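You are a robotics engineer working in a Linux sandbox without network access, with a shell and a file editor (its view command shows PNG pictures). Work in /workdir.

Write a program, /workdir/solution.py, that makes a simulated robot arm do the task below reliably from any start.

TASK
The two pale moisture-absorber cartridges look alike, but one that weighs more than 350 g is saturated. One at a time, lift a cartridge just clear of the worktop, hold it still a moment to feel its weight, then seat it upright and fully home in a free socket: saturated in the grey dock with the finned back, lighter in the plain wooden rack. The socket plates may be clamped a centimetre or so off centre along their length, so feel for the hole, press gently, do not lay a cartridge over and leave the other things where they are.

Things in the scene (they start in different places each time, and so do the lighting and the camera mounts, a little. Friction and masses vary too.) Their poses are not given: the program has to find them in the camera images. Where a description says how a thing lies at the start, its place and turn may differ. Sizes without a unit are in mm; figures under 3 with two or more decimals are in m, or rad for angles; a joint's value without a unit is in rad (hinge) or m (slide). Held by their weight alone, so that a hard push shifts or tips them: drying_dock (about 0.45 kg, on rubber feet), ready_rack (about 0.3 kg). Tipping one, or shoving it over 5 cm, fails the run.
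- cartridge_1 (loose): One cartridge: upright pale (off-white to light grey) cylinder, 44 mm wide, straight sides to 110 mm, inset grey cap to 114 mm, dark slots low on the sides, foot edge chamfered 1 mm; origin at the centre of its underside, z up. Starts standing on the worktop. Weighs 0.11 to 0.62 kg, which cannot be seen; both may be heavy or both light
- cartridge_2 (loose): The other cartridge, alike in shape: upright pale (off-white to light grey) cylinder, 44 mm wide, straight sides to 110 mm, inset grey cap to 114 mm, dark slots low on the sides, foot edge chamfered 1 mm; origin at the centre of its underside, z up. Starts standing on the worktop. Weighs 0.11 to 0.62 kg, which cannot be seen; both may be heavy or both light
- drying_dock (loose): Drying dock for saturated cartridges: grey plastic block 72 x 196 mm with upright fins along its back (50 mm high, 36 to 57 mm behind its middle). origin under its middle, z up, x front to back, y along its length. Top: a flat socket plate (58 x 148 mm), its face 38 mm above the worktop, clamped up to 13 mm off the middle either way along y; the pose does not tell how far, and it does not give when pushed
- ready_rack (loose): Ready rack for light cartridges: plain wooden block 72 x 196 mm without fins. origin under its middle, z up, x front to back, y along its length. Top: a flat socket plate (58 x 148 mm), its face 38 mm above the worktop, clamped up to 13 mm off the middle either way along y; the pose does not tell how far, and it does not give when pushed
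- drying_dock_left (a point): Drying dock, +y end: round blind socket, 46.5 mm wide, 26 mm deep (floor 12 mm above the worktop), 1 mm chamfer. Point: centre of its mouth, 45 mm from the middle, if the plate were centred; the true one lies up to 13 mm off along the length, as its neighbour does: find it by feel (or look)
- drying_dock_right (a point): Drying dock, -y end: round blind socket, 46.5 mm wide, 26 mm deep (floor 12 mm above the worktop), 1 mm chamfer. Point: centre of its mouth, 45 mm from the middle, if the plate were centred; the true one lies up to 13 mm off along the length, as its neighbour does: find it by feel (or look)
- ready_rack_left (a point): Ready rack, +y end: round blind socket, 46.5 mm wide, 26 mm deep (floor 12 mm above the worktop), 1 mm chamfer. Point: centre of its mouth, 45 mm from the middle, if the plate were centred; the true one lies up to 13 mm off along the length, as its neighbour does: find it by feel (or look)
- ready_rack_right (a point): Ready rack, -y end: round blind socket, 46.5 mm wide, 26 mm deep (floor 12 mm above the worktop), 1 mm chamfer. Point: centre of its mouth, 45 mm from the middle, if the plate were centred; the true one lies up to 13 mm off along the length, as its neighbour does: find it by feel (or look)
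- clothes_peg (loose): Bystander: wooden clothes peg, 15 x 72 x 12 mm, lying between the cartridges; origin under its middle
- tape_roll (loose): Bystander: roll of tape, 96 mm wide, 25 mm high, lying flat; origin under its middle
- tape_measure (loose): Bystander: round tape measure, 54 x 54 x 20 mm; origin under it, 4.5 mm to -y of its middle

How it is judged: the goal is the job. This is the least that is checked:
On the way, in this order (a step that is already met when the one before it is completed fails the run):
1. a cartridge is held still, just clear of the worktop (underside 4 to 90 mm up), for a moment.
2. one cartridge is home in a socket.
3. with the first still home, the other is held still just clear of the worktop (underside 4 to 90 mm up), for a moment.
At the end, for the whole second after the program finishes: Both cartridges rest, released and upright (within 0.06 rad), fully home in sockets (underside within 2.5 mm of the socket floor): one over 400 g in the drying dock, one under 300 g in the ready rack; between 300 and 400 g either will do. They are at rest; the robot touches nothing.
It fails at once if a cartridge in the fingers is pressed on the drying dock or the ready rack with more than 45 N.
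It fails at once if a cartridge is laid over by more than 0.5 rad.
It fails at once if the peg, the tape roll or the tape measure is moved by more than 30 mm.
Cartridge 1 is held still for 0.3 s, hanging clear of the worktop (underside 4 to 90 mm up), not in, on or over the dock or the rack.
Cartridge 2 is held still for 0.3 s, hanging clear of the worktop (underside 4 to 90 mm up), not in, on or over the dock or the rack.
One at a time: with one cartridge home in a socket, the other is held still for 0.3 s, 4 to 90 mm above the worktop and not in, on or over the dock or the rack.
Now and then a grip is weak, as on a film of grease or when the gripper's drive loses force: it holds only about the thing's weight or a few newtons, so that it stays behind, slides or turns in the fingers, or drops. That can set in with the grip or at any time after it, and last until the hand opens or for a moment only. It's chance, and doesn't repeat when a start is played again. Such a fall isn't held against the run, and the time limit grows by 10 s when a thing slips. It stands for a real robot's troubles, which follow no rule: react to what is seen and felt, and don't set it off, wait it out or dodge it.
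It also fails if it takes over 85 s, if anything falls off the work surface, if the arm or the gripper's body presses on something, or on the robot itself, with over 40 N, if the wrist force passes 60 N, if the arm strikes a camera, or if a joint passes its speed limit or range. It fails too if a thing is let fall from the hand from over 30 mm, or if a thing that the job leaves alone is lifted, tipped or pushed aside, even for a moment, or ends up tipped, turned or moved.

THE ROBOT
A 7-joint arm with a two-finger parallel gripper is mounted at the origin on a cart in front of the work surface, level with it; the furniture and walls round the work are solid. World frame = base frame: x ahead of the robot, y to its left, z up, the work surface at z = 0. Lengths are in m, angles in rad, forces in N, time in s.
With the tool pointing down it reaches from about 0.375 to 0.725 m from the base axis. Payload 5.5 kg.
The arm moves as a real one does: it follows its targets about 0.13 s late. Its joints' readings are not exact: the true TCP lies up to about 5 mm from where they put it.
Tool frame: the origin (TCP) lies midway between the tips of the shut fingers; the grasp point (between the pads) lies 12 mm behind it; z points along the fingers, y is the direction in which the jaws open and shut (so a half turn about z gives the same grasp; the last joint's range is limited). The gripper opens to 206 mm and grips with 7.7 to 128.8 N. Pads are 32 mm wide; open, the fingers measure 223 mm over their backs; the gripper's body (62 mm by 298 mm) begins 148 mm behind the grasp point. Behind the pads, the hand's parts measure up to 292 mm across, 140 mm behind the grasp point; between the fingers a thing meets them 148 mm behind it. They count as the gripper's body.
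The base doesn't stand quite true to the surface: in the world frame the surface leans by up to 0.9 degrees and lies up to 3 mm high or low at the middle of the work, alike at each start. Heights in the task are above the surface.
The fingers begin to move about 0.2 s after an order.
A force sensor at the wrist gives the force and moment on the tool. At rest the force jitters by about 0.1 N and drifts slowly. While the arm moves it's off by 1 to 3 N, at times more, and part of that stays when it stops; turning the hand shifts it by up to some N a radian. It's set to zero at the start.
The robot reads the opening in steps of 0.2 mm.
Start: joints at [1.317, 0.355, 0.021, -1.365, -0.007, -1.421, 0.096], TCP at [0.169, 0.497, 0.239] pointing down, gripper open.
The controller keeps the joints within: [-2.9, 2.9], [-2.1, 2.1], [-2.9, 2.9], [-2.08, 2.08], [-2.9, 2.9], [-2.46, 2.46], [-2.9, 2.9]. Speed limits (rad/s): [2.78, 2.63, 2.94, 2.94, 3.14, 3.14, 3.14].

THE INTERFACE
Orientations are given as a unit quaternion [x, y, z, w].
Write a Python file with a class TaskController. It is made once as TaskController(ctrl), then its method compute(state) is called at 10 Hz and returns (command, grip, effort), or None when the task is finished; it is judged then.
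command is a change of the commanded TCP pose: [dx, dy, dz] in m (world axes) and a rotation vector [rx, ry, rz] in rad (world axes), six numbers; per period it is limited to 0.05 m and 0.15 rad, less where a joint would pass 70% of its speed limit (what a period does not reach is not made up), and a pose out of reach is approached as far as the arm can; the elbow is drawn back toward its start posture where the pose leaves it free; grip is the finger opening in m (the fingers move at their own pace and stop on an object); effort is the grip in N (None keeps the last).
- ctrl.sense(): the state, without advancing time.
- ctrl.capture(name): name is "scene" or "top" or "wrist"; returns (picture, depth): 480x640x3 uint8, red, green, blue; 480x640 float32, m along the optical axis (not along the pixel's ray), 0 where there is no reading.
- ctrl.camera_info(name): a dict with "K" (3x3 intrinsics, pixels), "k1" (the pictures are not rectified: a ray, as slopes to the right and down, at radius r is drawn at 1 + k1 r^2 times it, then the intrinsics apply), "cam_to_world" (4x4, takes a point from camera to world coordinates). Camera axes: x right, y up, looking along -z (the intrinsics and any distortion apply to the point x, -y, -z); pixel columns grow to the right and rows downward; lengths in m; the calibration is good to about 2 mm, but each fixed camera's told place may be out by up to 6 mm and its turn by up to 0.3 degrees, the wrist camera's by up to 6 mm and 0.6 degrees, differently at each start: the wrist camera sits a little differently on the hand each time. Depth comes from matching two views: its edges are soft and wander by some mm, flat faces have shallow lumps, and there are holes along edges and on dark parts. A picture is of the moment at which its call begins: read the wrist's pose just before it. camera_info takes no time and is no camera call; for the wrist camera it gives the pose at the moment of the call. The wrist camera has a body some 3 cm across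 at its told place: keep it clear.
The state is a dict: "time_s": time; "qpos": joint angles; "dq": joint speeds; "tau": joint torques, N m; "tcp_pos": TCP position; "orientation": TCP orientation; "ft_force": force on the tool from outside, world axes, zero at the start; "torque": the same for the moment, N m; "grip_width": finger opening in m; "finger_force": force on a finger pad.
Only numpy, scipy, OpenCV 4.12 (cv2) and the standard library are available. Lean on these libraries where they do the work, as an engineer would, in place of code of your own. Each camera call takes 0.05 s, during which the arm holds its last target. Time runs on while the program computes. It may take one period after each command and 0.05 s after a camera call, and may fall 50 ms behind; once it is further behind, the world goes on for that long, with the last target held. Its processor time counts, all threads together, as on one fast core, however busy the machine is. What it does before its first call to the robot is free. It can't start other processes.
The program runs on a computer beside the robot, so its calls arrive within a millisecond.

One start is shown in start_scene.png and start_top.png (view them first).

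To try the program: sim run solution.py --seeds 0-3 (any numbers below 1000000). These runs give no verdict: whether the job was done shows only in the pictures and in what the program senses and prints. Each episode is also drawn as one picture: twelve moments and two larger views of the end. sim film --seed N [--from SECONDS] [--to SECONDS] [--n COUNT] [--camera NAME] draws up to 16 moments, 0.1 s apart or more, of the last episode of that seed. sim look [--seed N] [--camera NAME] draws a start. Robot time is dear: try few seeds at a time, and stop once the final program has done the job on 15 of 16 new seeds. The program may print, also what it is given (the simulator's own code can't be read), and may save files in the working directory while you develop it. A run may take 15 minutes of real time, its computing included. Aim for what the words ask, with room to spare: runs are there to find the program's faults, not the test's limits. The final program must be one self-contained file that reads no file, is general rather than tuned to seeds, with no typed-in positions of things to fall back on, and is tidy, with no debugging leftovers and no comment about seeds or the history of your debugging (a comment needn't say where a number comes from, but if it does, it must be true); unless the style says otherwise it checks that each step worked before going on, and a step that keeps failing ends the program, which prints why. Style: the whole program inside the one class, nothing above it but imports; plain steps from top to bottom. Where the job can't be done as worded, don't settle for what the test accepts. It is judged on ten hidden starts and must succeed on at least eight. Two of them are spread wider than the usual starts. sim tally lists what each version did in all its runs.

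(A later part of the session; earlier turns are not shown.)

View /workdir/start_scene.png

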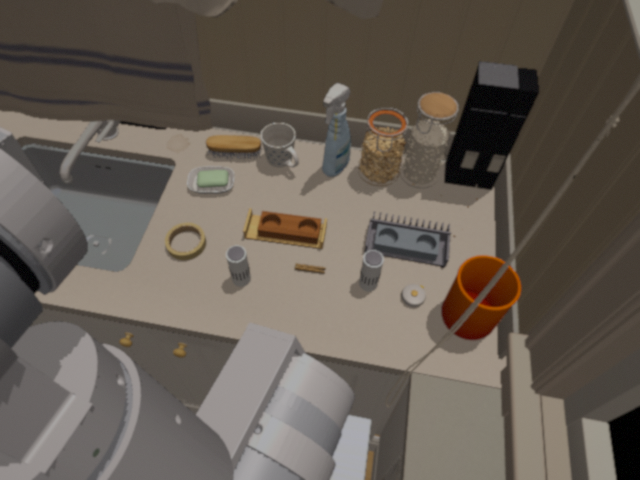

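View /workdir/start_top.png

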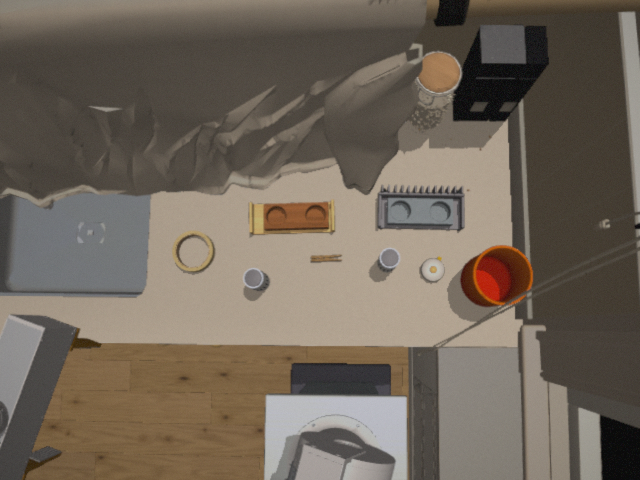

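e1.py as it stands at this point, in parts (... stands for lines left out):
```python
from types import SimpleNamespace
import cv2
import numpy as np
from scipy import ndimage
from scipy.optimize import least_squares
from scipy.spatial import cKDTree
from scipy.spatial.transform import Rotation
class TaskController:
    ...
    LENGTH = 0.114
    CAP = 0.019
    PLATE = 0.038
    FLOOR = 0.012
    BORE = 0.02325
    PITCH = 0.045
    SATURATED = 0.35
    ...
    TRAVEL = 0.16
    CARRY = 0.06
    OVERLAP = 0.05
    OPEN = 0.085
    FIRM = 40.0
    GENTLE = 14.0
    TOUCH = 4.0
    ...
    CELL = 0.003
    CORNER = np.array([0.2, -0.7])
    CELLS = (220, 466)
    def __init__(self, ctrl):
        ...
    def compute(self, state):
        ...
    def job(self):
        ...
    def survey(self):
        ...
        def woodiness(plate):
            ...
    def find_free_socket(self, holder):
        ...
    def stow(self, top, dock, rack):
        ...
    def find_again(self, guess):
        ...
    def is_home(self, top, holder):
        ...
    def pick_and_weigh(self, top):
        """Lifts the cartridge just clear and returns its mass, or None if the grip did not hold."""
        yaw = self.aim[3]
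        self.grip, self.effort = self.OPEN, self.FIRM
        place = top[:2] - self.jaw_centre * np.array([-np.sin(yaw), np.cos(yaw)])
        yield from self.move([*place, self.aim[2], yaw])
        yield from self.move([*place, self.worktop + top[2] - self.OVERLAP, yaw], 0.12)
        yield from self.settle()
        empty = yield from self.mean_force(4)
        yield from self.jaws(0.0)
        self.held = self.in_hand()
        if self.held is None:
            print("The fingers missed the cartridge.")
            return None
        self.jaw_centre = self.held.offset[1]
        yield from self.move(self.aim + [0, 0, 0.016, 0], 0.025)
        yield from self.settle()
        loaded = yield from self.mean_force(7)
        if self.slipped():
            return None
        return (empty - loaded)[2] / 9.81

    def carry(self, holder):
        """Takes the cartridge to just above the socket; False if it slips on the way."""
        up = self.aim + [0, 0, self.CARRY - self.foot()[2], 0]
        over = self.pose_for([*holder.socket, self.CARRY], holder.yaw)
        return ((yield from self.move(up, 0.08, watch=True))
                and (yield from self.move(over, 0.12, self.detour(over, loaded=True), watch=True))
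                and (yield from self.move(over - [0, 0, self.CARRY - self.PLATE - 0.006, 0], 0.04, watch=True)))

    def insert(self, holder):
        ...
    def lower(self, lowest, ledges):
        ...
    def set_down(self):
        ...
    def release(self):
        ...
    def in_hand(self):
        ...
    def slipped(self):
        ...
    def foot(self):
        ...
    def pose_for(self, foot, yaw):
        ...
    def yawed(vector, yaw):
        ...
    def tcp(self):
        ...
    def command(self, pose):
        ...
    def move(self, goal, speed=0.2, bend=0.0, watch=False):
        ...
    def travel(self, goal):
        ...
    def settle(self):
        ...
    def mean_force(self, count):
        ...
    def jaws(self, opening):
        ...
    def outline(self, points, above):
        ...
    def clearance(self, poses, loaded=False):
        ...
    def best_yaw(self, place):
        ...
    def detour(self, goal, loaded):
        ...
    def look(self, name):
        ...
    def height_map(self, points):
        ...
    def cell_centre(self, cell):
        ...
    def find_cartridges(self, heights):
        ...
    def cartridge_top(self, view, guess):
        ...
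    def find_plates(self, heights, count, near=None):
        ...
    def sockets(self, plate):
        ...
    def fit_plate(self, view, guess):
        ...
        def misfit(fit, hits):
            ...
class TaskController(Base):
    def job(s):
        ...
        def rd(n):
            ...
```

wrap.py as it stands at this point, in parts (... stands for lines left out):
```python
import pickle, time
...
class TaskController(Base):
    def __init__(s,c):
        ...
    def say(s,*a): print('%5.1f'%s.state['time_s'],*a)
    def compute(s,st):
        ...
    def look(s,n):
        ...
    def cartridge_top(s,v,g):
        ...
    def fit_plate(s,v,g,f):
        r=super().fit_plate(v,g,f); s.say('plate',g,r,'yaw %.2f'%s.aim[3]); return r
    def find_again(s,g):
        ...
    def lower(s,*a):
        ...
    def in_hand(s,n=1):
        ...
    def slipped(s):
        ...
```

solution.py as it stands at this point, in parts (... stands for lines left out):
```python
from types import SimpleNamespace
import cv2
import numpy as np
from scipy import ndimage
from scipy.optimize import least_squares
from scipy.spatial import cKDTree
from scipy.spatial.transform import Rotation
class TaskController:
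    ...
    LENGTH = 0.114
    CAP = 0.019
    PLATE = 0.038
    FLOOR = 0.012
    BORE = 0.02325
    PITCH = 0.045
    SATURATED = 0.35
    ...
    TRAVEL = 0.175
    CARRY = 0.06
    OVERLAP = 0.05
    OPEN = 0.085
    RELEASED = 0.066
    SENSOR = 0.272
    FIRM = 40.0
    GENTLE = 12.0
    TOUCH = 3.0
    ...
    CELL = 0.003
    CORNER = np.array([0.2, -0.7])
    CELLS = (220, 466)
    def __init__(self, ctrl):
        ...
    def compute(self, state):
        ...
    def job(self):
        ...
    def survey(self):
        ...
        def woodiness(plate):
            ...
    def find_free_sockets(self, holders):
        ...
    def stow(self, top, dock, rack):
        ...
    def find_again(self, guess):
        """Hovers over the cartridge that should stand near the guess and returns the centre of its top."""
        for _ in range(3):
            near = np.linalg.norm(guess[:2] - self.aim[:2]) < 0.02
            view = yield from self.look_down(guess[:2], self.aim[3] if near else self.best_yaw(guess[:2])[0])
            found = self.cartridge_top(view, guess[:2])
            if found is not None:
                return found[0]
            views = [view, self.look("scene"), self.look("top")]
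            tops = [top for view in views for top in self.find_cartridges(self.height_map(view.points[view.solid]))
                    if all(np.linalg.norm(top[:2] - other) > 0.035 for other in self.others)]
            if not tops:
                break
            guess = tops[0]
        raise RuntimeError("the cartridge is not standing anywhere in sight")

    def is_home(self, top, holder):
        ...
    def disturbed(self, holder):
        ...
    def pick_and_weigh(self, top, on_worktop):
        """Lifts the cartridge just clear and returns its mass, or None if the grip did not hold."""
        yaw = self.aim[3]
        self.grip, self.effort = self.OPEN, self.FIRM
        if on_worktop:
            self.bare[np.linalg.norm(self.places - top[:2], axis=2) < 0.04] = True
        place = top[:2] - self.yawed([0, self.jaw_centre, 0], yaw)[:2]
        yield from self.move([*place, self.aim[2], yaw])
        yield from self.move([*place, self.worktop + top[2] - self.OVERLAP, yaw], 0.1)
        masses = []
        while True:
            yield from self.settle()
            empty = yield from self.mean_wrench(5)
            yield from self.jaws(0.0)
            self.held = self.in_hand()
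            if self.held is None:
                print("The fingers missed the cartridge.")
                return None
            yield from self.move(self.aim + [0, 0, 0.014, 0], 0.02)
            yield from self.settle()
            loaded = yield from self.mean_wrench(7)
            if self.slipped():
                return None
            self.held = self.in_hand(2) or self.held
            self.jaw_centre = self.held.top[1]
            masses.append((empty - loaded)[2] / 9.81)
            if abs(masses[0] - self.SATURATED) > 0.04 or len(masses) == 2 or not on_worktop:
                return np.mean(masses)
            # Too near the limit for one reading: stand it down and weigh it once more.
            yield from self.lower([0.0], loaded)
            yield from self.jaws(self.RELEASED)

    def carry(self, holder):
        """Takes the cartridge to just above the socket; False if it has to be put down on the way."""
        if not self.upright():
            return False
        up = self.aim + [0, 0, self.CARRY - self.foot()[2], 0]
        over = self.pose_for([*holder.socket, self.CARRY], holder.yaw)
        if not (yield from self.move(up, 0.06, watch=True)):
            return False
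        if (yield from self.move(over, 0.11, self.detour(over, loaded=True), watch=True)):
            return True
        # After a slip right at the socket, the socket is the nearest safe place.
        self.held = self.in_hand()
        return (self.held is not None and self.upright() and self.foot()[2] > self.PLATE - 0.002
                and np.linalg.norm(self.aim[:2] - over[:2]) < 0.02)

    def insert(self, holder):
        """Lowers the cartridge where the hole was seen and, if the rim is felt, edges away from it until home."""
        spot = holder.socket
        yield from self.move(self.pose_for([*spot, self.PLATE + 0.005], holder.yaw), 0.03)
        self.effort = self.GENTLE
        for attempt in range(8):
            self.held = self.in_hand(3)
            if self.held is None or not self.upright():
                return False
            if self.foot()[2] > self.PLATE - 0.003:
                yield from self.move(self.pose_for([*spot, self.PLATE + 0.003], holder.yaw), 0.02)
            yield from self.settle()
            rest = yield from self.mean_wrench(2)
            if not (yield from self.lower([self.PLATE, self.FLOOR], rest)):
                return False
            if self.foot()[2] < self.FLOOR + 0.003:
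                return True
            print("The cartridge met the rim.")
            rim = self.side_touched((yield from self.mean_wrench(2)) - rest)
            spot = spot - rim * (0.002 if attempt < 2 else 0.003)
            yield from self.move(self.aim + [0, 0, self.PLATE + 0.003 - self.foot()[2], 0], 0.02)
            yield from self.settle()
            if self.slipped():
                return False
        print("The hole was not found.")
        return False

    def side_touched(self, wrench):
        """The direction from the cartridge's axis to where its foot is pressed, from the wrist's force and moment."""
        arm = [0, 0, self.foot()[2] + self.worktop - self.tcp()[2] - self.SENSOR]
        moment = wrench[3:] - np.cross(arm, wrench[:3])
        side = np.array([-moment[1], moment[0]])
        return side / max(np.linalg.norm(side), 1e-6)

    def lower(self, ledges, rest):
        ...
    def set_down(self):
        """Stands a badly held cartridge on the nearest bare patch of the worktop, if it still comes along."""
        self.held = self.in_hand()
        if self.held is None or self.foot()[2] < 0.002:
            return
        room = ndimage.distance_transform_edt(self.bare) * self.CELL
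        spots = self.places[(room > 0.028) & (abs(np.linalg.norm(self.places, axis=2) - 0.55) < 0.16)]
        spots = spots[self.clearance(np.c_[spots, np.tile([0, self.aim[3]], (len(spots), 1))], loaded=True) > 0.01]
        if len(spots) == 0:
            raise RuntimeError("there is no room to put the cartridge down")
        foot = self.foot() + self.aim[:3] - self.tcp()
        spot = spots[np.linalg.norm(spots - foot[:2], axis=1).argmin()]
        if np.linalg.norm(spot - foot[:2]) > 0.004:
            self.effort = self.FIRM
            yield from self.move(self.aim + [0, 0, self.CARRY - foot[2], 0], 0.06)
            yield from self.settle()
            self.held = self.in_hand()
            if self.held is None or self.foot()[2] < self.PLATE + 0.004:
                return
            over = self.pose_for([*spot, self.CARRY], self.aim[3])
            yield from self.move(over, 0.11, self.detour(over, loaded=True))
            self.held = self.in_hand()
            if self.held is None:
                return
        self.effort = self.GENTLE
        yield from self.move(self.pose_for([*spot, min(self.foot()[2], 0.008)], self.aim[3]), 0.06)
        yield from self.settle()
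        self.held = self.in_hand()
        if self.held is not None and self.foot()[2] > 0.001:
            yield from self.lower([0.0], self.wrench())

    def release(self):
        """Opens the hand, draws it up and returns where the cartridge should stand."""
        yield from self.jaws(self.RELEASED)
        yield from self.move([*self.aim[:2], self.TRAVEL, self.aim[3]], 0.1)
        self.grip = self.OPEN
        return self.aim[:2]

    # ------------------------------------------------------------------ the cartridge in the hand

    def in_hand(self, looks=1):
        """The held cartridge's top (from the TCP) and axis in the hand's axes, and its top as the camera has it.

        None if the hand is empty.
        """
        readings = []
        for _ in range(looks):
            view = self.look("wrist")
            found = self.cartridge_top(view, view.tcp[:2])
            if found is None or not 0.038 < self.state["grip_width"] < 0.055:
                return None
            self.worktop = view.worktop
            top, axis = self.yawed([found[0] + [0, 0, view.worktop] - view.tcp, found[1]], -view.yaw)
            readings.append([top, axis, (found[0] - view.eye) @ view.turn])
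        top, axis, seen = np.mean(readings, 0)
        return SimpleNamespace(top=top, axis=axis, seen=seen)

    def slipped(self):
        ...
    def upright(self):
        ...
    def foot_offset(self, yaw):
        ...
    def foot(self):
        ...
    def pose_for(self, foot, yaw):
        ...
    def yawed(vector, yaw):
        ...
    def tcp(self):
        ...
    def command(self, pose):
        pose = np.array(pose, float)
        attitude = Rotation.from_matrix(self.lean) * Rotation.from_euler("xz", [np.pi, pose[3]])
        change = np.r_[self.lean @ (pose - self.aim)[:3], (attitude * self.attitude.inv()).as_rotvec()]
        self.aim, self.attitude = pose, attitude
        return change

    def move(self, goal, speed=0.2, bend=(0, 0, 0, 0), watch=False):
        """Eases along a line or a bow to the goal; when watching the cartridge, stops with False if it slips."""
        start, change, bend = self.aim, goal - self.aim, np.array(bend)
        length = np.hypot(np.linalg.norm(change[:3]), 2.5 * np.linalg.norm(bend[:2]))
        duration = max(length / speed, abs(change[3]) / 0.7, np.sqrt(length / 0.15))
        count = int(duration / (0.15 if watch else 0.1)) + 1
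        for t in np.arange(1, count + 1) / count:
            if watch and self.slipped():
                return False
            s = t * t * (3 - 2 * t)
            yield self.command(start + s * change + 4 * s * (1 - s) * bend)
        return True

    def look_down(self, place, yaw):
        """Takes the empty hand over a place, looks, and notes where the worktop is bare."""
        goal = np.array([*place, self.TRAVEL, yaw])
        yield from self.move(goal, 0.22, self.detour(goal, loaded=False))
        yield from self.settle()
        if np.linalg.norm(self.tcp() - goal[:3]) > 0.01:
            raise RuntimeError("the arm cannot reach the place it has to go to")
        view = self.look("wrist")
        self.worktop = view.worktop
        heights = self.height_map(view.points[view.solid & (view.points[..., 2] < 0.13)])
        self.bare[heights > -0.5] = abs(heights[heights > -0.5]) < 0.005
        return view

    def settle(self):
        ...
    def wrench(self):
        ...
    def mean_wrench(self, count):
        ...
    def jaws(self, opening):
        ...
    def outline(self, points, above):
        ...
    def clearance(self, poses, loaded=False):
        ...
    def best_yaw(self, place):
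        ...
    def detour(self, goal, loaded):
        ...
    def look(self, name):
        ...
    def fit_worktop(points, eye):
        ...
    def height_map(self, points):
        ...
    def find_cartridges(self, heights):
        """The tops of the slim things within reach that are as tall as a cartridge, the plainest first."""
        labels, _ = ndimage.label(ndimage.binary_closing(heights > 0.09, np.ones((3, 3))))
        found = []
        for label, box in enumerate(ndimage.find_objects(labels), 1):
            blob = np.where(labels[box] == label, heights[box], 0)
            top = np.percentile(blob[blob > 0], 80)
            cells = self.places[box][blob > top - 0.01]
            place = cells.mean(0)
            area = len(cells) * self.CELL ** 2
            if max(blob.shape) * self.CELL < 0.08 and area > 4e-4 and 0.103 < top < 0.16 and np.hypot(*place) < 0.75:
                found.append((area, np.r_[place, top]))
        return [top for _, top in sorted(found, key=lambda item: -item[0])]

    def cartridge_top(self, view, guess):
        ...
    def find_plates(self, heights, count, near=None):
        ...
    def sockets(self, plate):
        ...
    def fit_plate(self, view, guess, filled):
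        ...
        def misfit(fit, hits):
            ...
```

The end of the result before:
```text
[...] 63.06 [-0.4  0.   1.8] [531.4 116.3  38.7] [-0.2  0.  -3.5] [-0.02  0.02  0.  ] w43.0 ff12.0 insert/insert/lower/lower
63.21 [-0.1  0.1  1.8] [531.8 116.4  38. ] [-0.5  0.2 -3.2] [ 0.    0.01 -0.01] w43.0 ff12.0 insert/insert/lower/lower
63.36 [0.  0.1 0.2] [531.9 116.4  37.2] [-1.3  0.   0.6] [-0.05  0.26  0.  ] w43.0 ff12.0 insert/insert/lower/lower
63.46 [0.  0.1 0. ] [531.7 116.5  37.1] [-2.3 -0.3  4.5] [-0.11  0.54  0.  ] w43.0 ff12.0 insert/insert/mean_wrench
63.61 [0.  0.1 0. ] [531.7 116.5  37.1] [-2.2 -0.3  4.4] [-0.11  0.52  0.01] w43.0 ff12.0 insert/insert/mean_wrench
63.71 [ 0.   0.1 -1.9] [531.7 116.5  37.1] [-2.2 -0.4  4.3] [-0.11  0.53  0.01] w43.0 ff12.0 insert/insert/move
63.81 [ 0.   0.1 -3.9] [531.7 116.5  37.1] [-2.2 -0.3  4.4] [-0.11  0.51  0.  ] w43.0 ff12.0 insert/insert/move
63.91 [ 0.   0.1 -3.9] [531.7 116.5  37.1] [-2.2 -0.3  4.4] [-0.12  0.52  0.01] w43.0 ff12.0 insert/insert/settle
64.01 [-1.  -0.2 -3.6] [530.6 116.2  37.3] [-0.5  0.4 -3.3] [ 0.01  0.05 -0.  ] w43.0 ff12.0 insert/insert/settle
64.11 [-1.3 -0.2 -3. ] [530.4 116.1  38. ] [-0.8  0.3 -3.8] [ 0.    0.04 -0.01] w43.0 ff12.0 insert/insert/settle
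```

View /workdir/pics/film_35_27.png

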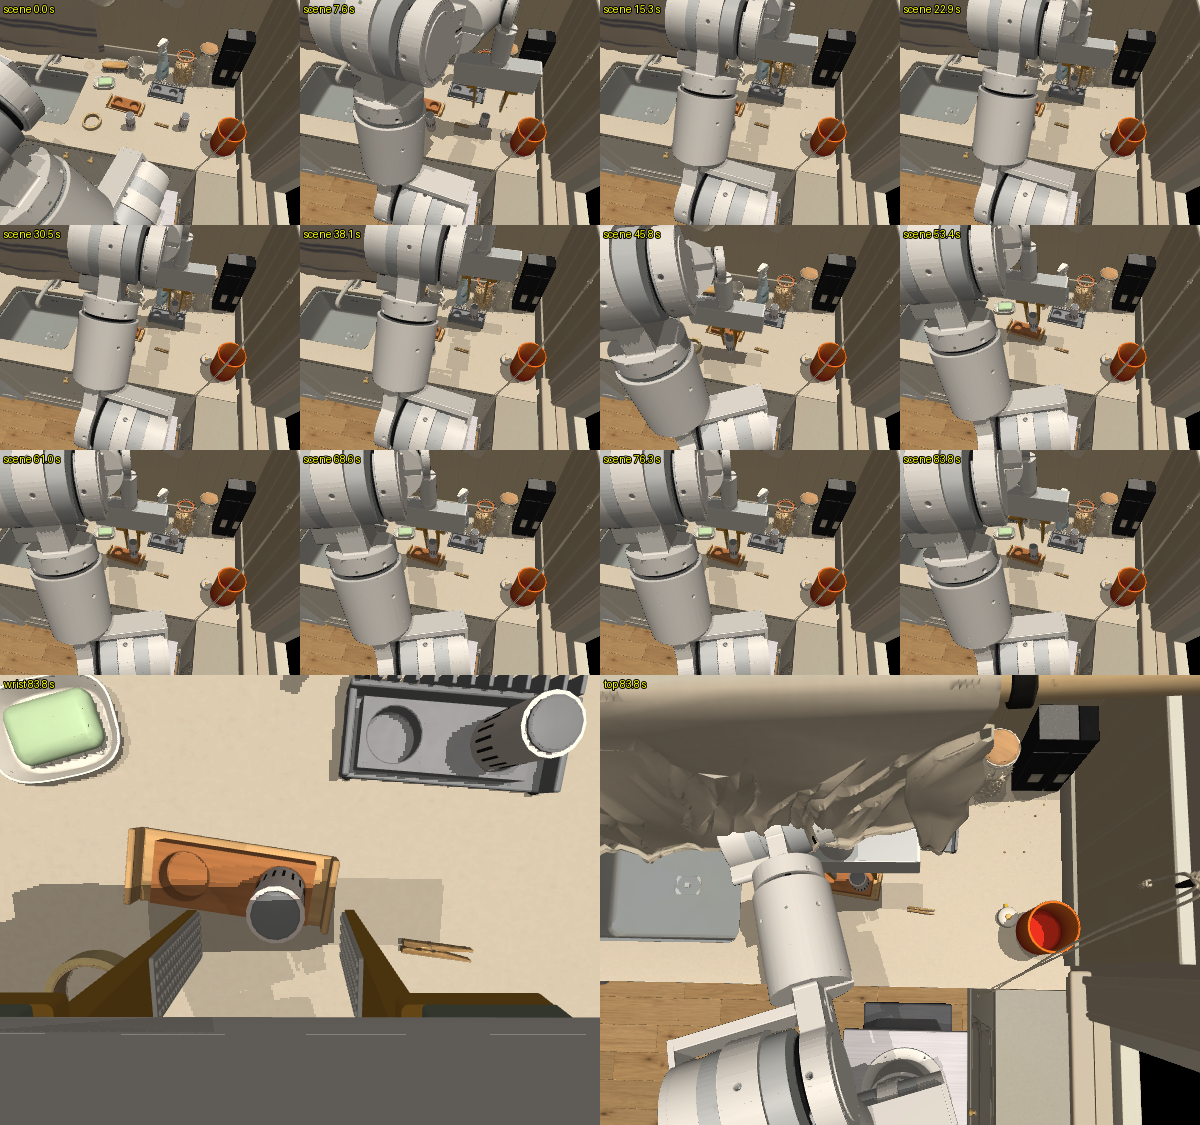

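```bash
cd /workdir; python3 - <<'E'
s=open('solution.py').read()
a=s.index("    def insert(self");b=s.index("    def side_touched")
s=s[:a]+'''    def insert(self, holder):
        """Lowers the cartridge where the hole was seen and, if the rim is felt, edges away from it until home."""
        spot = holder.socket
        yield from self.move(self.pose_for([*spot, self.PLATE + 0.012], holder.yaw), 0.03)
        for attempt in range(7):
            yield from self.settle()
            self.held = self.in_hand(2)
            if self.held is None or not self.upright() or self.held.top[2] < self.OVERLAP / 3:
                return False
            self.effort = self.GENTLE
            if self.foot()[2] > self.PLATE - 0.003:
                yield from self.move(self.pose_for([*spot, self.PLATE + 0.003], holder.yaw), 0.02)
                yield from self.settle()
            rest = yield from self.mean_wrench(2)
            if not (yield from self.lower([self.PLATE, self.FLOOR], rest)):
                return False
            if self.foot()[2] < self.FLOOR + 0.003:
                return True
            print("The cartridge met the rim.")
            rim = self.side_touched((yield from self.mean_wrench(2)) - rest)
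            spot = self.foot()[:2] - rim * (0.002 if attempt == 0 else 0.003)
            # A brisk lift, as a small one does not overcome the friction in the joints.
            yield self.command(self.aim + [0, 0, 0.012, 0])
            yield from self.move(self.aim + [0, 0, max(self.PLATE - self.foot()[2], 0), 0], 0.04)
        print("The hole was not found.")
        return False

'''+s[b:]
s=s.replace("< 0.0025:\n            return False\n        print(\"The cartridge slipped","< 0.002:\n            return False\n        print(\"The cartridge slipped")
open('solution.py','w').write(s)
E
cat solution.py wrap.py > dev.py; cat dev.py > e3.py; cat >> e3.py <<'E'
B2=TaskController
class TaskController(B2):
    offs=[(0.001,.008),(-.004,-.003)]
    def insert(s,h):
        if s.offs: h.socket=h.socket+s.offs.pop(0)
        return (yield from super().insert(h))
E
sim run e3.py --seeds 27-28
```

```text
seed 27: ran (65.2 s, 0.6 s of it while the program computed)
  peaks (forces smoothed over 0.04 s; joint_speed as a share of its limit): {'wrist_N': 19.21, 'joint_speed': 0.25}
  printed:
    id 3019913
      3.7 plate [ 0.5405  0.1715 -0.1047] [ 0.5388  0.1615 -0.1266] yaw 0.00
      6.0 plate [ 0.6635 -0.0145 -0.1047] [ 0.6619 -0.0275 -0.0838] yaw 0.00
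      7.6 top [ 0.4722 -0.1494  0.1134] [ 0.0042 -0.0015  1.    ]
    The cartridge weighs 500 g: it goes to the drying dock.
     18.3 lowered [ 0.6593 -0.064   0.0411] [ 0.6935 -0.1405 -3.3758] off [-1.1539 -3.6191 50.0836] [-0.0045 -0.0042] slid 0.0
    The cartridge met the rim.
     21.0 lowered [ 0.6597 -0.0648  0.0415] [ 0.1438 -0.5219 -3.8161] off [-1.0197 -3.6594 50.0437] [-0.0043 -0.0099] slid -3.0
    The cartridge met the rim.
     24.4 lowered [ 0.6601 -0.0678  0.0414] [ 0.714  -0.707  -3.7721] off [ 0.2255 -3.3544 45.3351] [-0.011  -0.0099] slid 0.1
    The cartridge met the rim.
     28.2 lowered [ 0.6604 -0.071   0.0415] [ 0.0016 -0.763  -3.9934] off [ 0.2033 -3.5134 45.3117] [-0.0092 -0.0078] slid 0.1
    The cartridge met the rim.
     34.3 lowered [ 0.6582 -0.0734  0.0414] [  0.9784   0.3411 -29.3378] off [ 0.0068 -3.4439 45.2923] [-0.0174 -0.0041] slid 0.1
     36.3 top [ 0.6601 -0.0728  0.1261] [0.0021 0.0025 1.    ]
    The cartridge is home in the drying dock.
     38.0 plate [ 0.6619 -0.0275 -0.0838] [ 0.6616 -0.0275 -0.0838] yaw 0.09
     39.6 top [0.4244 0.1089 0.1136] [-0.0074 -0.0021  1.    ]
     45.9 lowered [0.424  0.1089 0.0142] [ -0.0573  -0.1453 -14.774 ] off [-1.0183 -4.0136 49.0606] [-0.009  -0.0009] slid 0.1
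    The cartridge weighs 379 g: it goes to the drying dock.
     56.2 lowered [0.6615 0.0147 0.0414] [ 0.8511 -0.0528 -3.5367] off [-0.7597 -3.4751 47.5666] [-0.0137 -0.0045] slid 0.0
    The cartridge met the rim.
     61.7 lowered [0.6641 0.0161 0.0416] [  0.6043   0.4246 -29.5449] off [-0.6546 -3.5334 47.5424] [-0.01   -0.0061] slid 0.0
     63.6 top [0.665  0.0169 0.126 ] [-0.0104  0.0067  0.9999]
    The cartridge is home in the drying dock.
    Both cartridges are home.
    dev [0.388  1.2003 1.2764]
seed 28: ran (56.74 s, 0.49 s of it while the program computed)
  peaks (forces smoothed over 0.04 s; joint_speed as a share of its limit): {'wrist_N': 13.42, 'joint_speed': 0.22}
  printed:
    id 2851925
      3.9 plate [ 0.5975  0.1415 -0.2094] [ 0.6054  0.134  -0.198 ] yaw 0.00
      6.2 plate [ 0.5975 -0.1465  0.2094] [ 0.6027 -0.1505  0.1752] yaw 0.00
      8.2 top [ 0.4632 -0.1525  0.1143] [ 0.0012 -0.0005  1.    ]
    The cartridge weighs 216 g: it goes to the ready rack.
     18.1 lowered [ 0.596  -0.0976  0.041 ] [ 0.3049 -0.3704 -2.8435] off [-0.4344  3.4956 50.1583] [-0.0044  0.0063] slid 0.1
    The cartridge met the rim.
     21.1 lowered [ 0.5963 -0.0994  0.0417] [ 0.2875 -0.1935 -3.5346] off [-0.3816  3.4837 50.0769] [-0.0073  0.0086] slid 0.1
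    The cartridge met the rim.
     24.2 lowered [ 0.5963 -0.1014  0.0415] [-0.0433 -1.2599 -3.3871] off [-0.2674  3.5062 50.104 ] [-0.0071  0.0039] slid 0.1
    The cartridge met the rim.
     29.9 lowered [ 0.5957 -0.1042  0.0416] [ -0.2096  -1.1395 -29.3118] off [-0.3892  3.611  50.1001] [-0.0037  0.008 ] slid 0.0
     32.0 top [ 0.5958 -0.1048  0.1263] [-0.002   0.0113  0.9999]
    The cartridge is home in the ready rack.
     33.1 plate [ 0.6027 -0.1505  0.1752] [ 0.6029 -0.1502  0.1752] yaw 0.00
     34.9 top [0.4942 0.0721 0.1142] [-0.0024  0.0086  1.    ]
    The cartridge weighs 136 g: it goes to the ready rack.
     47.5 lowered [ 0.6068 -0.1972  0.0411] [ 1.0347 -0.0457 -3.1571] off [-0.1078  3.5765 49.8232] [-0.0021  0.0041] slid -0.0
    The cartridge met the rim.
     53.2 lowered [ 0.6099 -0.1962  0.0414] [  0.3338  -0.1151 -29.251 ] off [-0.207   3.597  49.7635] [-0.0052  0.0002] slid 0.1
     55.2 top [ 0.61   -0.1956  0.1263] [-0.005   0.016   0.9999]
    The cartridge is home in the ready rack.
    Both cartridges are home.
    dev [0.2845 0.2245 0.0818]
seed 27 drawn, picture: /workdir/pics/film_37_27.png
seed 28 drawn, picture: /workdir/pics/film_37_28.png
2 run
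```

```bash
cd /workdir; cat dev.py > e4.py; cat >> e4.py <<'E'
B2=TaskController
class TaskController(B2):
    plan=[0.13,0.012]; left=0; target=None; n=0
    def carry(s,h):
        s.target=h.socket if s.n%2==0 else None; s.n+=1
        r=yield from super().carry(h); s.target=None; return r
    def compute(s,st):
        r=super().compute(st)
        if r and s.plan and s.target is not None and s.foot()[2]>.05 and np.linalg.norm(s.aim[:2]-s.target)<s.plan[0]:
            s.plan.pop(0); s.target=None; s.left=2; s.say('TEST DROP',s.foot())
        if r and s.left: s.left-=1; r=(r[0],.048,r[2])
        return r
E
sim run e4.py --seeds 28-30
```

```text
seed 28: ran (82.15 s, 0.6 s of it while the program computed)
  peaks (forces smoothed over 0.04 s; joint_speed as a share of its limit): {'wrist_N': 23.07, 'joint_speed': 0.22}
  printed:
    id 2851925
      3.8 plate [ 0.5975  0.1415 -0.2094] [ 0.6052  0.1335 -0.2036] yaw 0.00
      6.2 plate [ 0.5975 -0.1465  0.2094] [ 0.6026 -0.1506  0.1768] yaw 0.00
      8.3 top [ 0.4631 -0.1524  0.1143] [ 0.0038 -0.0002  1.    ]
    The cartridge weighs 207 g: it goes to the ready rack.
     14.1 TEST DROP [ 0.4635 -0.1484  0.0601]
    The cartridge slipped.
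     14.4 SLIP (array([ 0.4807, -0.1459,  0.1681]), array([-0.0082,  0.0089,  0.9999])) [ 0.4811 -0.1493  0.1262] 0.045864 0.0
     17.1 top [ 0.5018 -0.1497  0.1143] [ 0.0028 -0.0031  1.    ]
    The cartridge weighs 180 g: it goes to the ready rack.
     29.1 lowered [ 0.5947 -0.106   0.0411] [ -0.0155  -0.5395 -28.8253] off [-0.4931  3.5084 49.4419] [-0.0017  0.0061] slid 0.0
     31.0 top [ 0.5951 -0.106   0.1262] [-0.0026  0.0019  1.    ]
    The cartridge is home in the ready rack.
     32.4 plate [ 0.6026 -0.1506  0.1768] [ 0.6026 -0.1507  0.1768] yaw 0.00
     34.8 top [0.4943 0.0721 0.1143] [-0.0083  0.0032  1.    ]
    The cartridge slipped.
     39.4 SLIP (array([0.4943, 0.0718, 0.1268]), array([-0.0097,  0.007 ,  0.9999])) [0.4948 0.0689 0.0787] 0.042588 39.99959707260132
     41.5 lowered [0.4928 0.073  0.0087] [ 0.5076 -0.0741 -8.4597] off [-0.2888  2.9062 47.6435] [-0.0124  0.0038] slid 0.1
     43.6 top [0.4937 0.0735 0.1143] [0.0115 0.0094 0.9999]
    The cartridge slipped.
     48.0 SLIP (array([0.4933, 0.0731, 0.1142]), array([ 0.0023, -0.0033,  1.    ])) [0.4937 0.0704 0.0782] 0.043134 3.663438968360424
     50.0 top [0.4935 0.0739 0.1142] [-0.0091  0.0009  1.    ]
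    The cartridge weighs 127 g: it goes to the ready rack.
     58.6 TEST DROP [ 0.5785 -0.1845  0.0598]
    The cartridge slipped.
     58.9 SLIP (array([ 0.6026, -0.1912,  0.1656]), array([-0.0066,  0.002 ,  1.    ])) [ 0.6025 -0.1946  0.124 ] 0.045864 0.0
     62.8 lowered [ 0.5438 -0.1921  0.0082] [ 0.642   0.6137 -1.8454] off [22.0027  3.0531 23.4551] [ 0.2809 -0.0374] slid 0.6
     64.6 top [ 0.546  -0.1894  0.1145] [0.0044 0.0326 0.9995]
     66.2 plate [ 0.6026 -0.1507  0.1768] [ 0.6026 -0.1502  0.1768] yaw 0.00
     67.2 top [ 0.5447 -0.1913  0.1144] [0.     0.0105 0.9999]
    The cartridge weighs 143 g: it goes to the ready rack.
     78.7 lowered [ 0.6103 -0.1948  0.0411] [  0.5095   0.4082 -28.8847] off [-0.5037  3.6222 49.4799] [-0.0011  0.0082] slid -0.0
     80.6 top [ 0.6112 -0.1943  0.1263] [0.0002 0.0064 1.    ]
    The cartridge is home in the ready rack.
    Both cartridges are home.
    dev [0.193  0.1968 0.1005]
seed 29: ran (25.64 s, 0.39 s of it while the program computed)
  peaks (forces smoothed over 0.04 s; joint_speed as a share of its limit): {'wrist_N': 6.88, 'joint_speed': 0.28}
  printed:
    id 3133755
      4.0 plate [ 0.4955  0.0305 -0.1047] [ 0.4841  0.0294 -0.0985] yaw 0.00
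      6.3 plate [ 0.6815 -0.0895  0.    ] [ 0.6726 -0.0865 -0.0497] yaw 0.00
      8.1 top [ 0.4073 -0.2012  0.1141] [0.0034 0.0059 1.    ]
    The cartridge slipped.
     12.6 SLIP (array([ 0.4062, -0.2018,  0.1141]), array([-0.0072, -0.0018,  1.    ])) [ 0.4075 -0.2009  0.0855] 0.042588 40.000197887420654
     14.5 top [ 0.4072 -0.2014  0.114 ] [0.0146 0.0006 0.9999]
    The cartridge weighs 642 g: it goes to the drying dock.
     20.7 TEST DROP [ 0.4233 -0.1584  0.0603]
    The cartridge slipped.
     21.0 SLIP (array([ 0.437 , -0.1176,  0.1654]), array([-0.0036, -0.0181,  0.9998])) [ 0.4392 -0.1167  0.1312] 0.045864 0.0
    Stopped: the cartridge is not standing anywhere in sight
    dev [0.1672 0.1062 0.0797]
seed 30: stopped at 18.86 s: the arm or the gripper's body pressed on something with over 40 N (gripper body/arm wrist3 on dado_panelling_c1) (18.86 s, 0.29 s of it while the program computed)
  peaks (forces smoothed over 0.04 s; joint_speed as a share of its limit): {'wrist_N': 41.34, 'joint_speed': 0.26}
  printed:
    id 2800466
      3.6 plate [0.5195 0.1385 0.1047] [0.5124 0.1327 0.0216] yaw 0.00
      6.0 plate [ 0.6575 -0.1855 -0.1047] [ 0.652  -0.188  -0.1574] yaw 0.00
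      7.5 top [ 0.5242 -0.021   0.1145] [0.0041 0.0096 0.9999]
    The cartridge weighs 243 g: it goes to the ready rack.
     13.7 TEST DROP [ 0.5464 -0.042   0.061 ]
    The cartridge slipped.
     14.0 SLIP (array([ 0.5748, -0.0686,  0.1663]), array([ 0.0053, -0.0049,  1.    ])) [ 0.5769 -0.0674  0.126 ] 0.045864 0.0
seed 28 drawn, picture: /workdir/pics/film_40_28.png
seed 29 drawn, picture: /workdir/pics/film_40_29.png
seed 30 drawn, picture: /workdir/pics/film_40_30.png
3 run
```

```bash
cd /workdir; sim film --seed 30 --from 13.6 --to 18.8 --n 12 --camera wrist; ls -t pics | head -1; cp pics/$(ls -t pics | head -1) m.png
```

View /workdir/m.png

View /workdir/pics/film_40_30.png

View /workdir/pics/film_40_29.png

```text
picture: /workdir/pics/part_0_30.png
part_0_30.png
```

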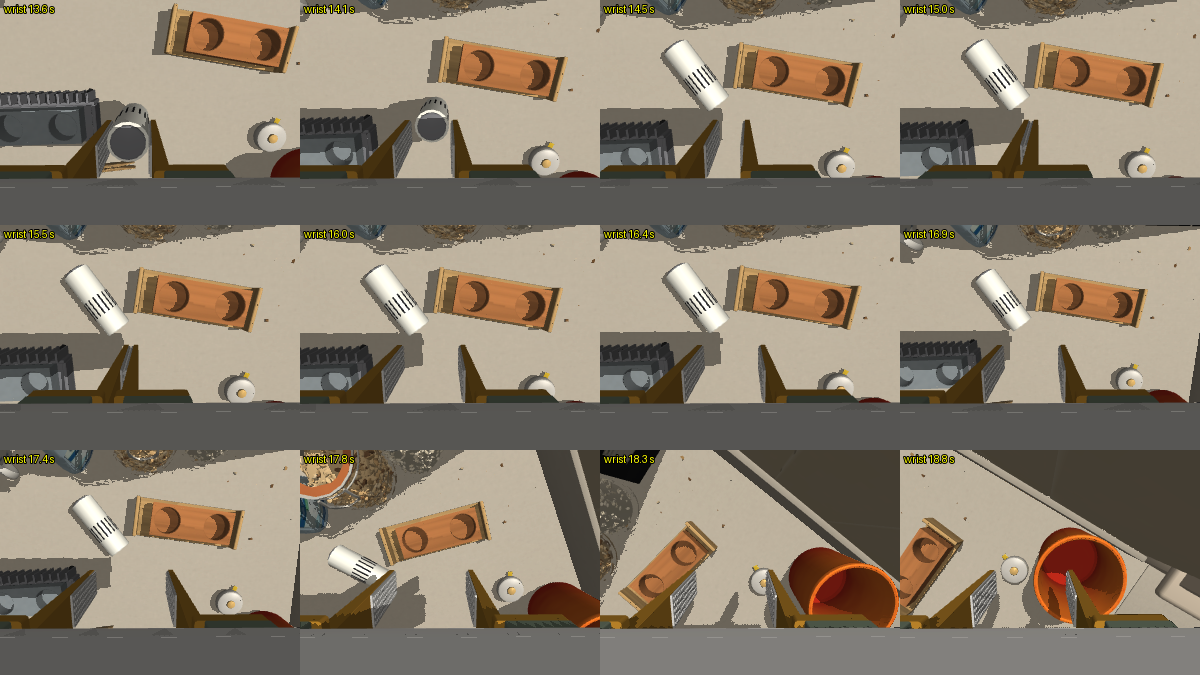

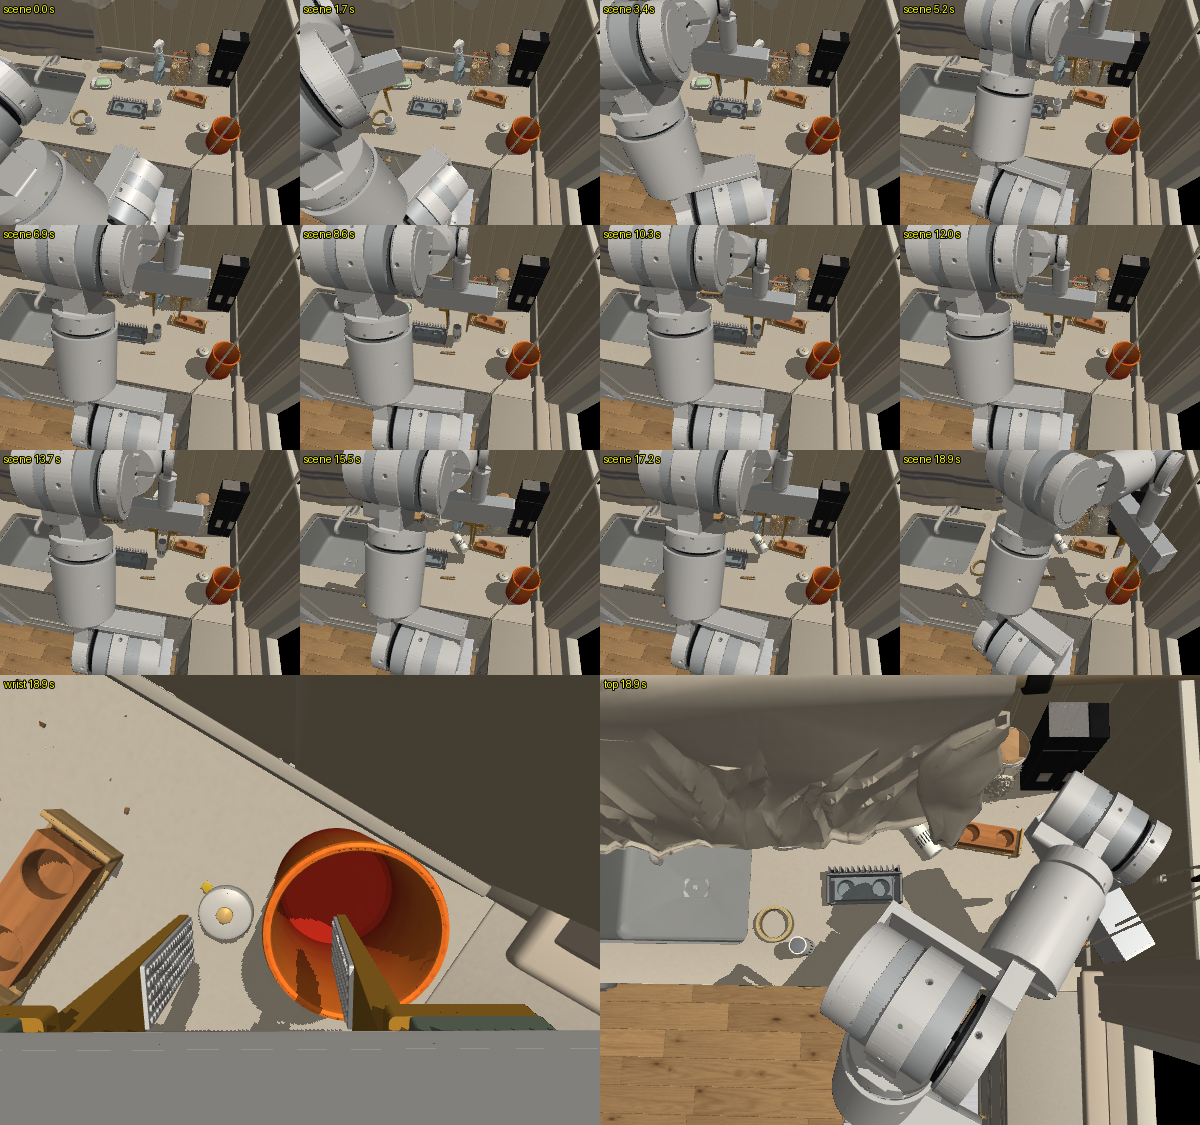

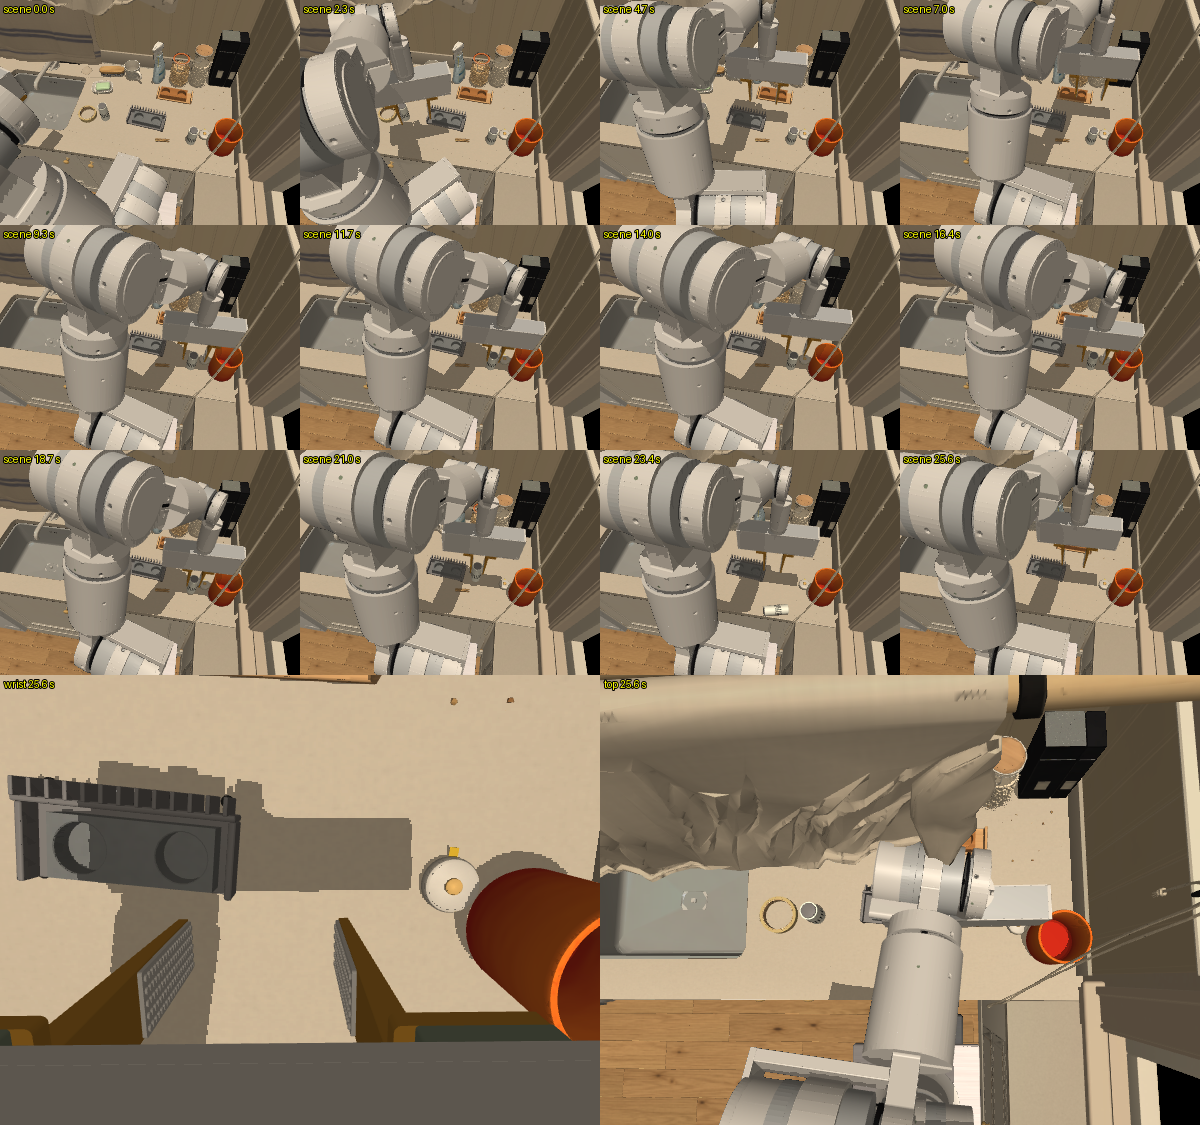

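```bash
cd /workdir; python3 - <<'E'
s=open('solution.py').read()
a=s.index("    def move(self");b=s.index("    def look_down")
s=s[:a]+'''    def move(self, goal, speed=0.2, bend=(0, 0, 0, 0), watch=False):
        """Eases along a line or a bow to the goal; when watching the cartridge, stops with False if it slips."""
        start, change, bend = self.aim, goal - self.aim, np.array(bend)
        length = np.hypot(np.linalg.norm(change[:3]), 2.5 * np.linalg.norm(bend[:2]))
        cruise = max(length / speed, abs(change[3]) / 0.8)
        ramp = min(max(cruise, 0.1), 0.25 + speed)
        period = 0.15 if watch else 0.1
        count = int((cruise + ramp) / period) + 1
        times = (np.arange(count) + 0.5) * period
        pace = np.minimum(np.minimum(times, times[::-1]), ramp)
        for s in np.cumsum(pace) / pace.sum():
            if watch and self.slipped():
                return False
            yield self.command(start + s * change + 4 * s * (1 - s) * bend)
        return True

'''+s[b:]
s=s.replace("yield from self.move(goal, 0.22, self.detour","if self.clearance(goal) < -0.015:\n            raise RuntimeError(\"there is no room for the hand where it has to go\")\n        yield from self.move(goal, 0.28, self.detour")
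s=s.replace("self.move(over, 0.11,","self.move(over, 0.1,")
s=s.replace("self.move(up, 0.06, watch=True)","self.move(up, 0.08, watch=True)")
s=s.replace("def move(self, goal, speed=0.2,","def move(self, goal, speed,").replace("self.move([*place, self.aim[2], yaw])","self.move([*place, self.aim[2], yaw], 0.05)")
s=s.replace("self.OVERLAP, yaw], 0.1)","self.OVERLAP, yaw], 0.12)").replace("self.TRAVEL, self.aim[3]], 0.1)","self.TRAVEL, self.aim[3]], 0.14)")
s=s.replace('''            if max(blob.shape) * self.CELL < 0.08 and area > 4e-4 and 0.103 < top < 0.16 and np.hypot(*place) < 0.75:
''','''            slim = max(blob.shape) * self.CELL < 0.08 and area > 5e-4
            if slim and 0.103 < top < 0.16 and np.hypot(*place) < 0.75 and self.obstacles[0].query(place)[0] > 0.03:
''').replace("The tops of the slim things within reach","The tops of the slim, free-standing things within reach")
s=s.replace('''            views = [view, self.look("scene"), self.look("top")]
            tops = [top for view in views for top in self.find_cartridges(self.height_map(view.points[view.solid]))
''','''            below_hand = view.solid & (view.points[..., 2] < self.TRAVEL - 0.015)
            tops = [top for top in self.find_cartridges(self.height_map(view.points[below_hand]))
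''')
s=s.replace("the cartridge is not standing anywhere in sight","the cartridge is not standing near where it was left; it may have fallen over")
open('solution.py','w').write(s)
w=open('wrap.py').read()
w=w.replace("'yaw %.2f'%s.aim[3]","'yaw %.2f'%s.aim[3],'clear %.3f'%s.clearance(s.aim)")
w=w.replace("    def in_hand(","""    def detour(s,g,loaded):
        b=super().detour(g,loaded); u=np.linspace(0,1,21)[:,None]; c=s.clearance(s.aim+u*(g-s.aim)+4*u*(1-u)*b,loaded)
        if c.min()<.02 or b.any(): s.say('path',b,'min clear %.3f end %.3f'%(c.min(),c[-1]))
        return b
    def in_hand(""")
open('wrap.py','w').write(w)
E
cat solution.py wrap.py > dev.py; (cat dev.py; echo "TaskController.SATURATED=-1") > e5.py; (cat dev.py; echo "TaskController.SATURATED=1") > e6.py; sim run e5.py --seeds 18; sim run e5.py --seeds 1; sim run e6.py --seeds 6
```

```text
seed 18: ran (60.82 s, 0.72 s of it while the program computed)
  peaks (forces smoothed over 0.04 s; joint_speed as a share of its limit): {'wrist_N': 14.87, 'joint_speed': 0.42}
  printed:
    id 2845835
      3.9 plate [0.5585 0.1265 0.    ] [0.5509 0.1179 0.0129] yaw 0.00 clear inf
      6.6 plate [ 0.5675 -0.2605 -0.2094] [ 0.5555 -0.2667 -0.192 ] yaw 0.00 clear 0.033
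      8.2 top [ 0.4722 -0.0537  0.1148] [ 0.0052 -0.0007  1.    ]
    The cartridge slipped.
     13.2 SLIP (array([ 0.4718, -0.0537,  0.1233]), array([-0.0006, -0.0063,  1.    ])) [ 0.4723 -0.0533  0.0891] 0.042588 40.000423192977905
     15.3 lowered [ 0.4719 -0.0531  0.0091] [ 0.0499 -0.3278 -8.2024] off [-0.3927 -0.3779 44.5533] [-0.0027 -0.0014] slid 0.1
     17.4 top [ 0.4723 -0.0525  0.1148] [-0.004  -0.0142  0.9999]
    The cartridge weighs 454 g: it goes to the drying dock.
     31.3 lowered [ 0.5642 -0.2222  0.0412] [  0.4759   0.005  -27.9353] off [-0.3152 -0.1066 50.1725] [ 0.001  -0.0053] slid -0.5
     33.3 top [ 0.5647 -0.221   0.1271] [ 0.007  -0.0195  0.9998]
    The cartridge is home in the drying dock.
     33.3 path [ 0.     -0.      0.      0.3272] min clear 0.021 end 0.021
     36.3 plate [ 0.5555 -0.2667 -0.192 ] [ 0.5612 -0.27   -0.192 ] yaw 1.31 clear 0.021
     39.5 top [0.358  0.2288 0.1147] [ 0.0004 -0.0085  1.    ]
    The cartridge weighs 183 g: it goes to the drying dock.
     45.4 path [-0.0565 -0.0202  0.     -0.3272] min clear 0.020 end 0.028
     57.2 lowered [ 0.5529 -0.3136  0.0414] [  0.1155  -0.3887 -28.3153] off [ 0.9864 -0.4079 50.1614] [-0.0058  0.0092] slid -0.0
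     59.2 top [ 0.5539 -0.3133  0.127 ] [ 0.0034 -0.0082  1.    ]
    The cartridge is home in the drying dock.
    Both cartridges are home.
    dev [0.2898 0.5389 0.2323]
seed 18 drawn, picture: /workdir/pics/film_41_18.png
1 run
seed 1: ran (59.89 s, 0.49 s of it while the program computed)
  peaks (forces smoothed over 0.04 s; joint_speed as a share of its limit): {'wrist_N': 22.7, 'joint_speed': 0.37}
  printed:
    id 3135646
      4.1 plate [0.6695 0.1115 0.    ] [ 0.6685  0.1112 -0.0423] yaw 0.00 clear 0.060
      6.8 plate [ 0.6455 -0.2485  0.1047] [ 0.6422 -0.2501  0.1728] yaw 0.00 clear 0.045
      8.1 top [ 0.5222 -0.1412  0.1146] [0.0105 0.0165 0.9998]
    The cartridge weighs 264 g: it goes to the drying dock.
     21.4 lowered [ 0.6347 -0.2054  0.0413] [ -0.0514  -0.8692 -28.3254] off [-0.7863  4.9319 50.1528] [0.0017 0.0057] slid -0.1
     23.4 top [ 0.6351 -0.2059  0.1271] [ 0.012  -0.003   0.9999]
    The cartridge is home in the drying dock.
     23.4 path [-0.02   -0.0001  0.      0.24  ] min clear 0.008 end 0.008
     25.9 plate [ 0.6422 -0.2501  0.1728] [ 0.6407 -0.2532  0.1728] yaw 0.96 clear 0.008
     25.9 path [-0. -0.  0. -0.] min clear 0.008 end inf
     28.9 top [0.5272 0.195  0.1147] [ 0.006  -0.0053  1.    ]
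    The cartridge slipped.
     34.0 SLIP (array([0.5272, 0.1947, 0.1146]), array([-0.0059,  0.0005,  1.    ])) [0.5273 0.1908 0.0799] 0.042952000000000004 12.021580338478088
     36.0 top [0.5275 0.1955 0.1147] [0.0002 0.0039 1.    ]
    The cartridge weighs 499 g: it goes to the drying dock.
     42.1 path [-0.1357 -0.0345  0.      0.24  ] min clear -0.000 end -0.000
     56.1 lowered [ 0.6471 -0.2973  0.0423] [  0.3952  -1.2522 -29.6192] off [ 0.1748  4.2918 49.2806] [-0.0051  0.0007] slid 0.0
     57.9 path [ 0. -0.  0. -0.] min clear -0.001 end -0.001
     58.4 top [ 0.6483 -0.2973  0.127 ] [0.0032 0.0001 1.    ]
    The cartridge is home in the drying dock.
    Both cartridges are home.
    dev [0.1975 0.3641 0.1312]
seed 1 drawn, picture: /workdir/pics/film_42_1.png
1 run
seed 6: ran (47.0 s, 0.65 s of it while the program computed)
  peaks (forces smoothed over 0.04 s; joint_speed as a share of its limit): {'wrist_N': 10.11, 'joint_speed': 0.41}
  printed:
    id 2978319
      3.9 plate [0.5765 0.1385 0.    ] [ 0.5756  0.1312 -0.0562] yaw 0.00 clear inf
      6.6 plate [ 0.6575 -0.2245  0.    ] [ 0.6509 -0.2292 -0.075 ] yaw 0.00 clear inf
      8.0 top [ 0.5445 -0.2143  0.1144] [-0.0041  0.0026  1.    ]
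    The cartridge weighs 354 g: it goes to the ready rack.
     21.4 lowered [ 0.6546 -0.1838  0.0413] [  0.2224  -2.0088 -28.7151] off [-0.6288 -2.7855 51.0183] [-0.0036 -0.0118] slid 0.1
     23.4 top [ 0.6551 -0.1846  0.1265] [-0.0027  0.0044  1.    ]
    The cartridge is home in the ready rack.
     23.4 path [-0.135   0.0369  0.      0.1963] min clear 0.012 end 0.012
     26.2 plate [ 0.6509 -0.2292 -0.075 ] [ 0.6528 -0.2284 -0.075 ] yaw 0.79 clear 0.012
     26.2 path [-0.     -0.      0.      0.1963] min clear 0.012 end inf
     28.7 top [ 0.5444 -0.0395  0.1146] [0.0078 0.004  1.    ]
    The cartridge weighs 464 g: it goes to the ready rack.
     34.7 path [-0.0366 -0.0162  0.      0.1963] min clear 0.015 end 0.015
     43.5 lowered [ 0.6494 -0.2728  0.0413] [  0.3298  -0.112  -28.9438] off [-0.621  -2.3769 49.8608] [-0.0046  0.0021] slid 0.0
     45.2 path [ 0. -0.  0. -0.] min clear 0.015 end 0.015
     45.5 top [ 0.6506 -0.2729  0.1264] [ 0.0036 -0.0052  1.    ]
    The cartridge is home in the ready rack.
    Both cartridges are home.
    dev [0.1977 0.1306 0.1277]
seed 6 drawn, picture: /workdir/pics/film_43_6.png
1 run
```

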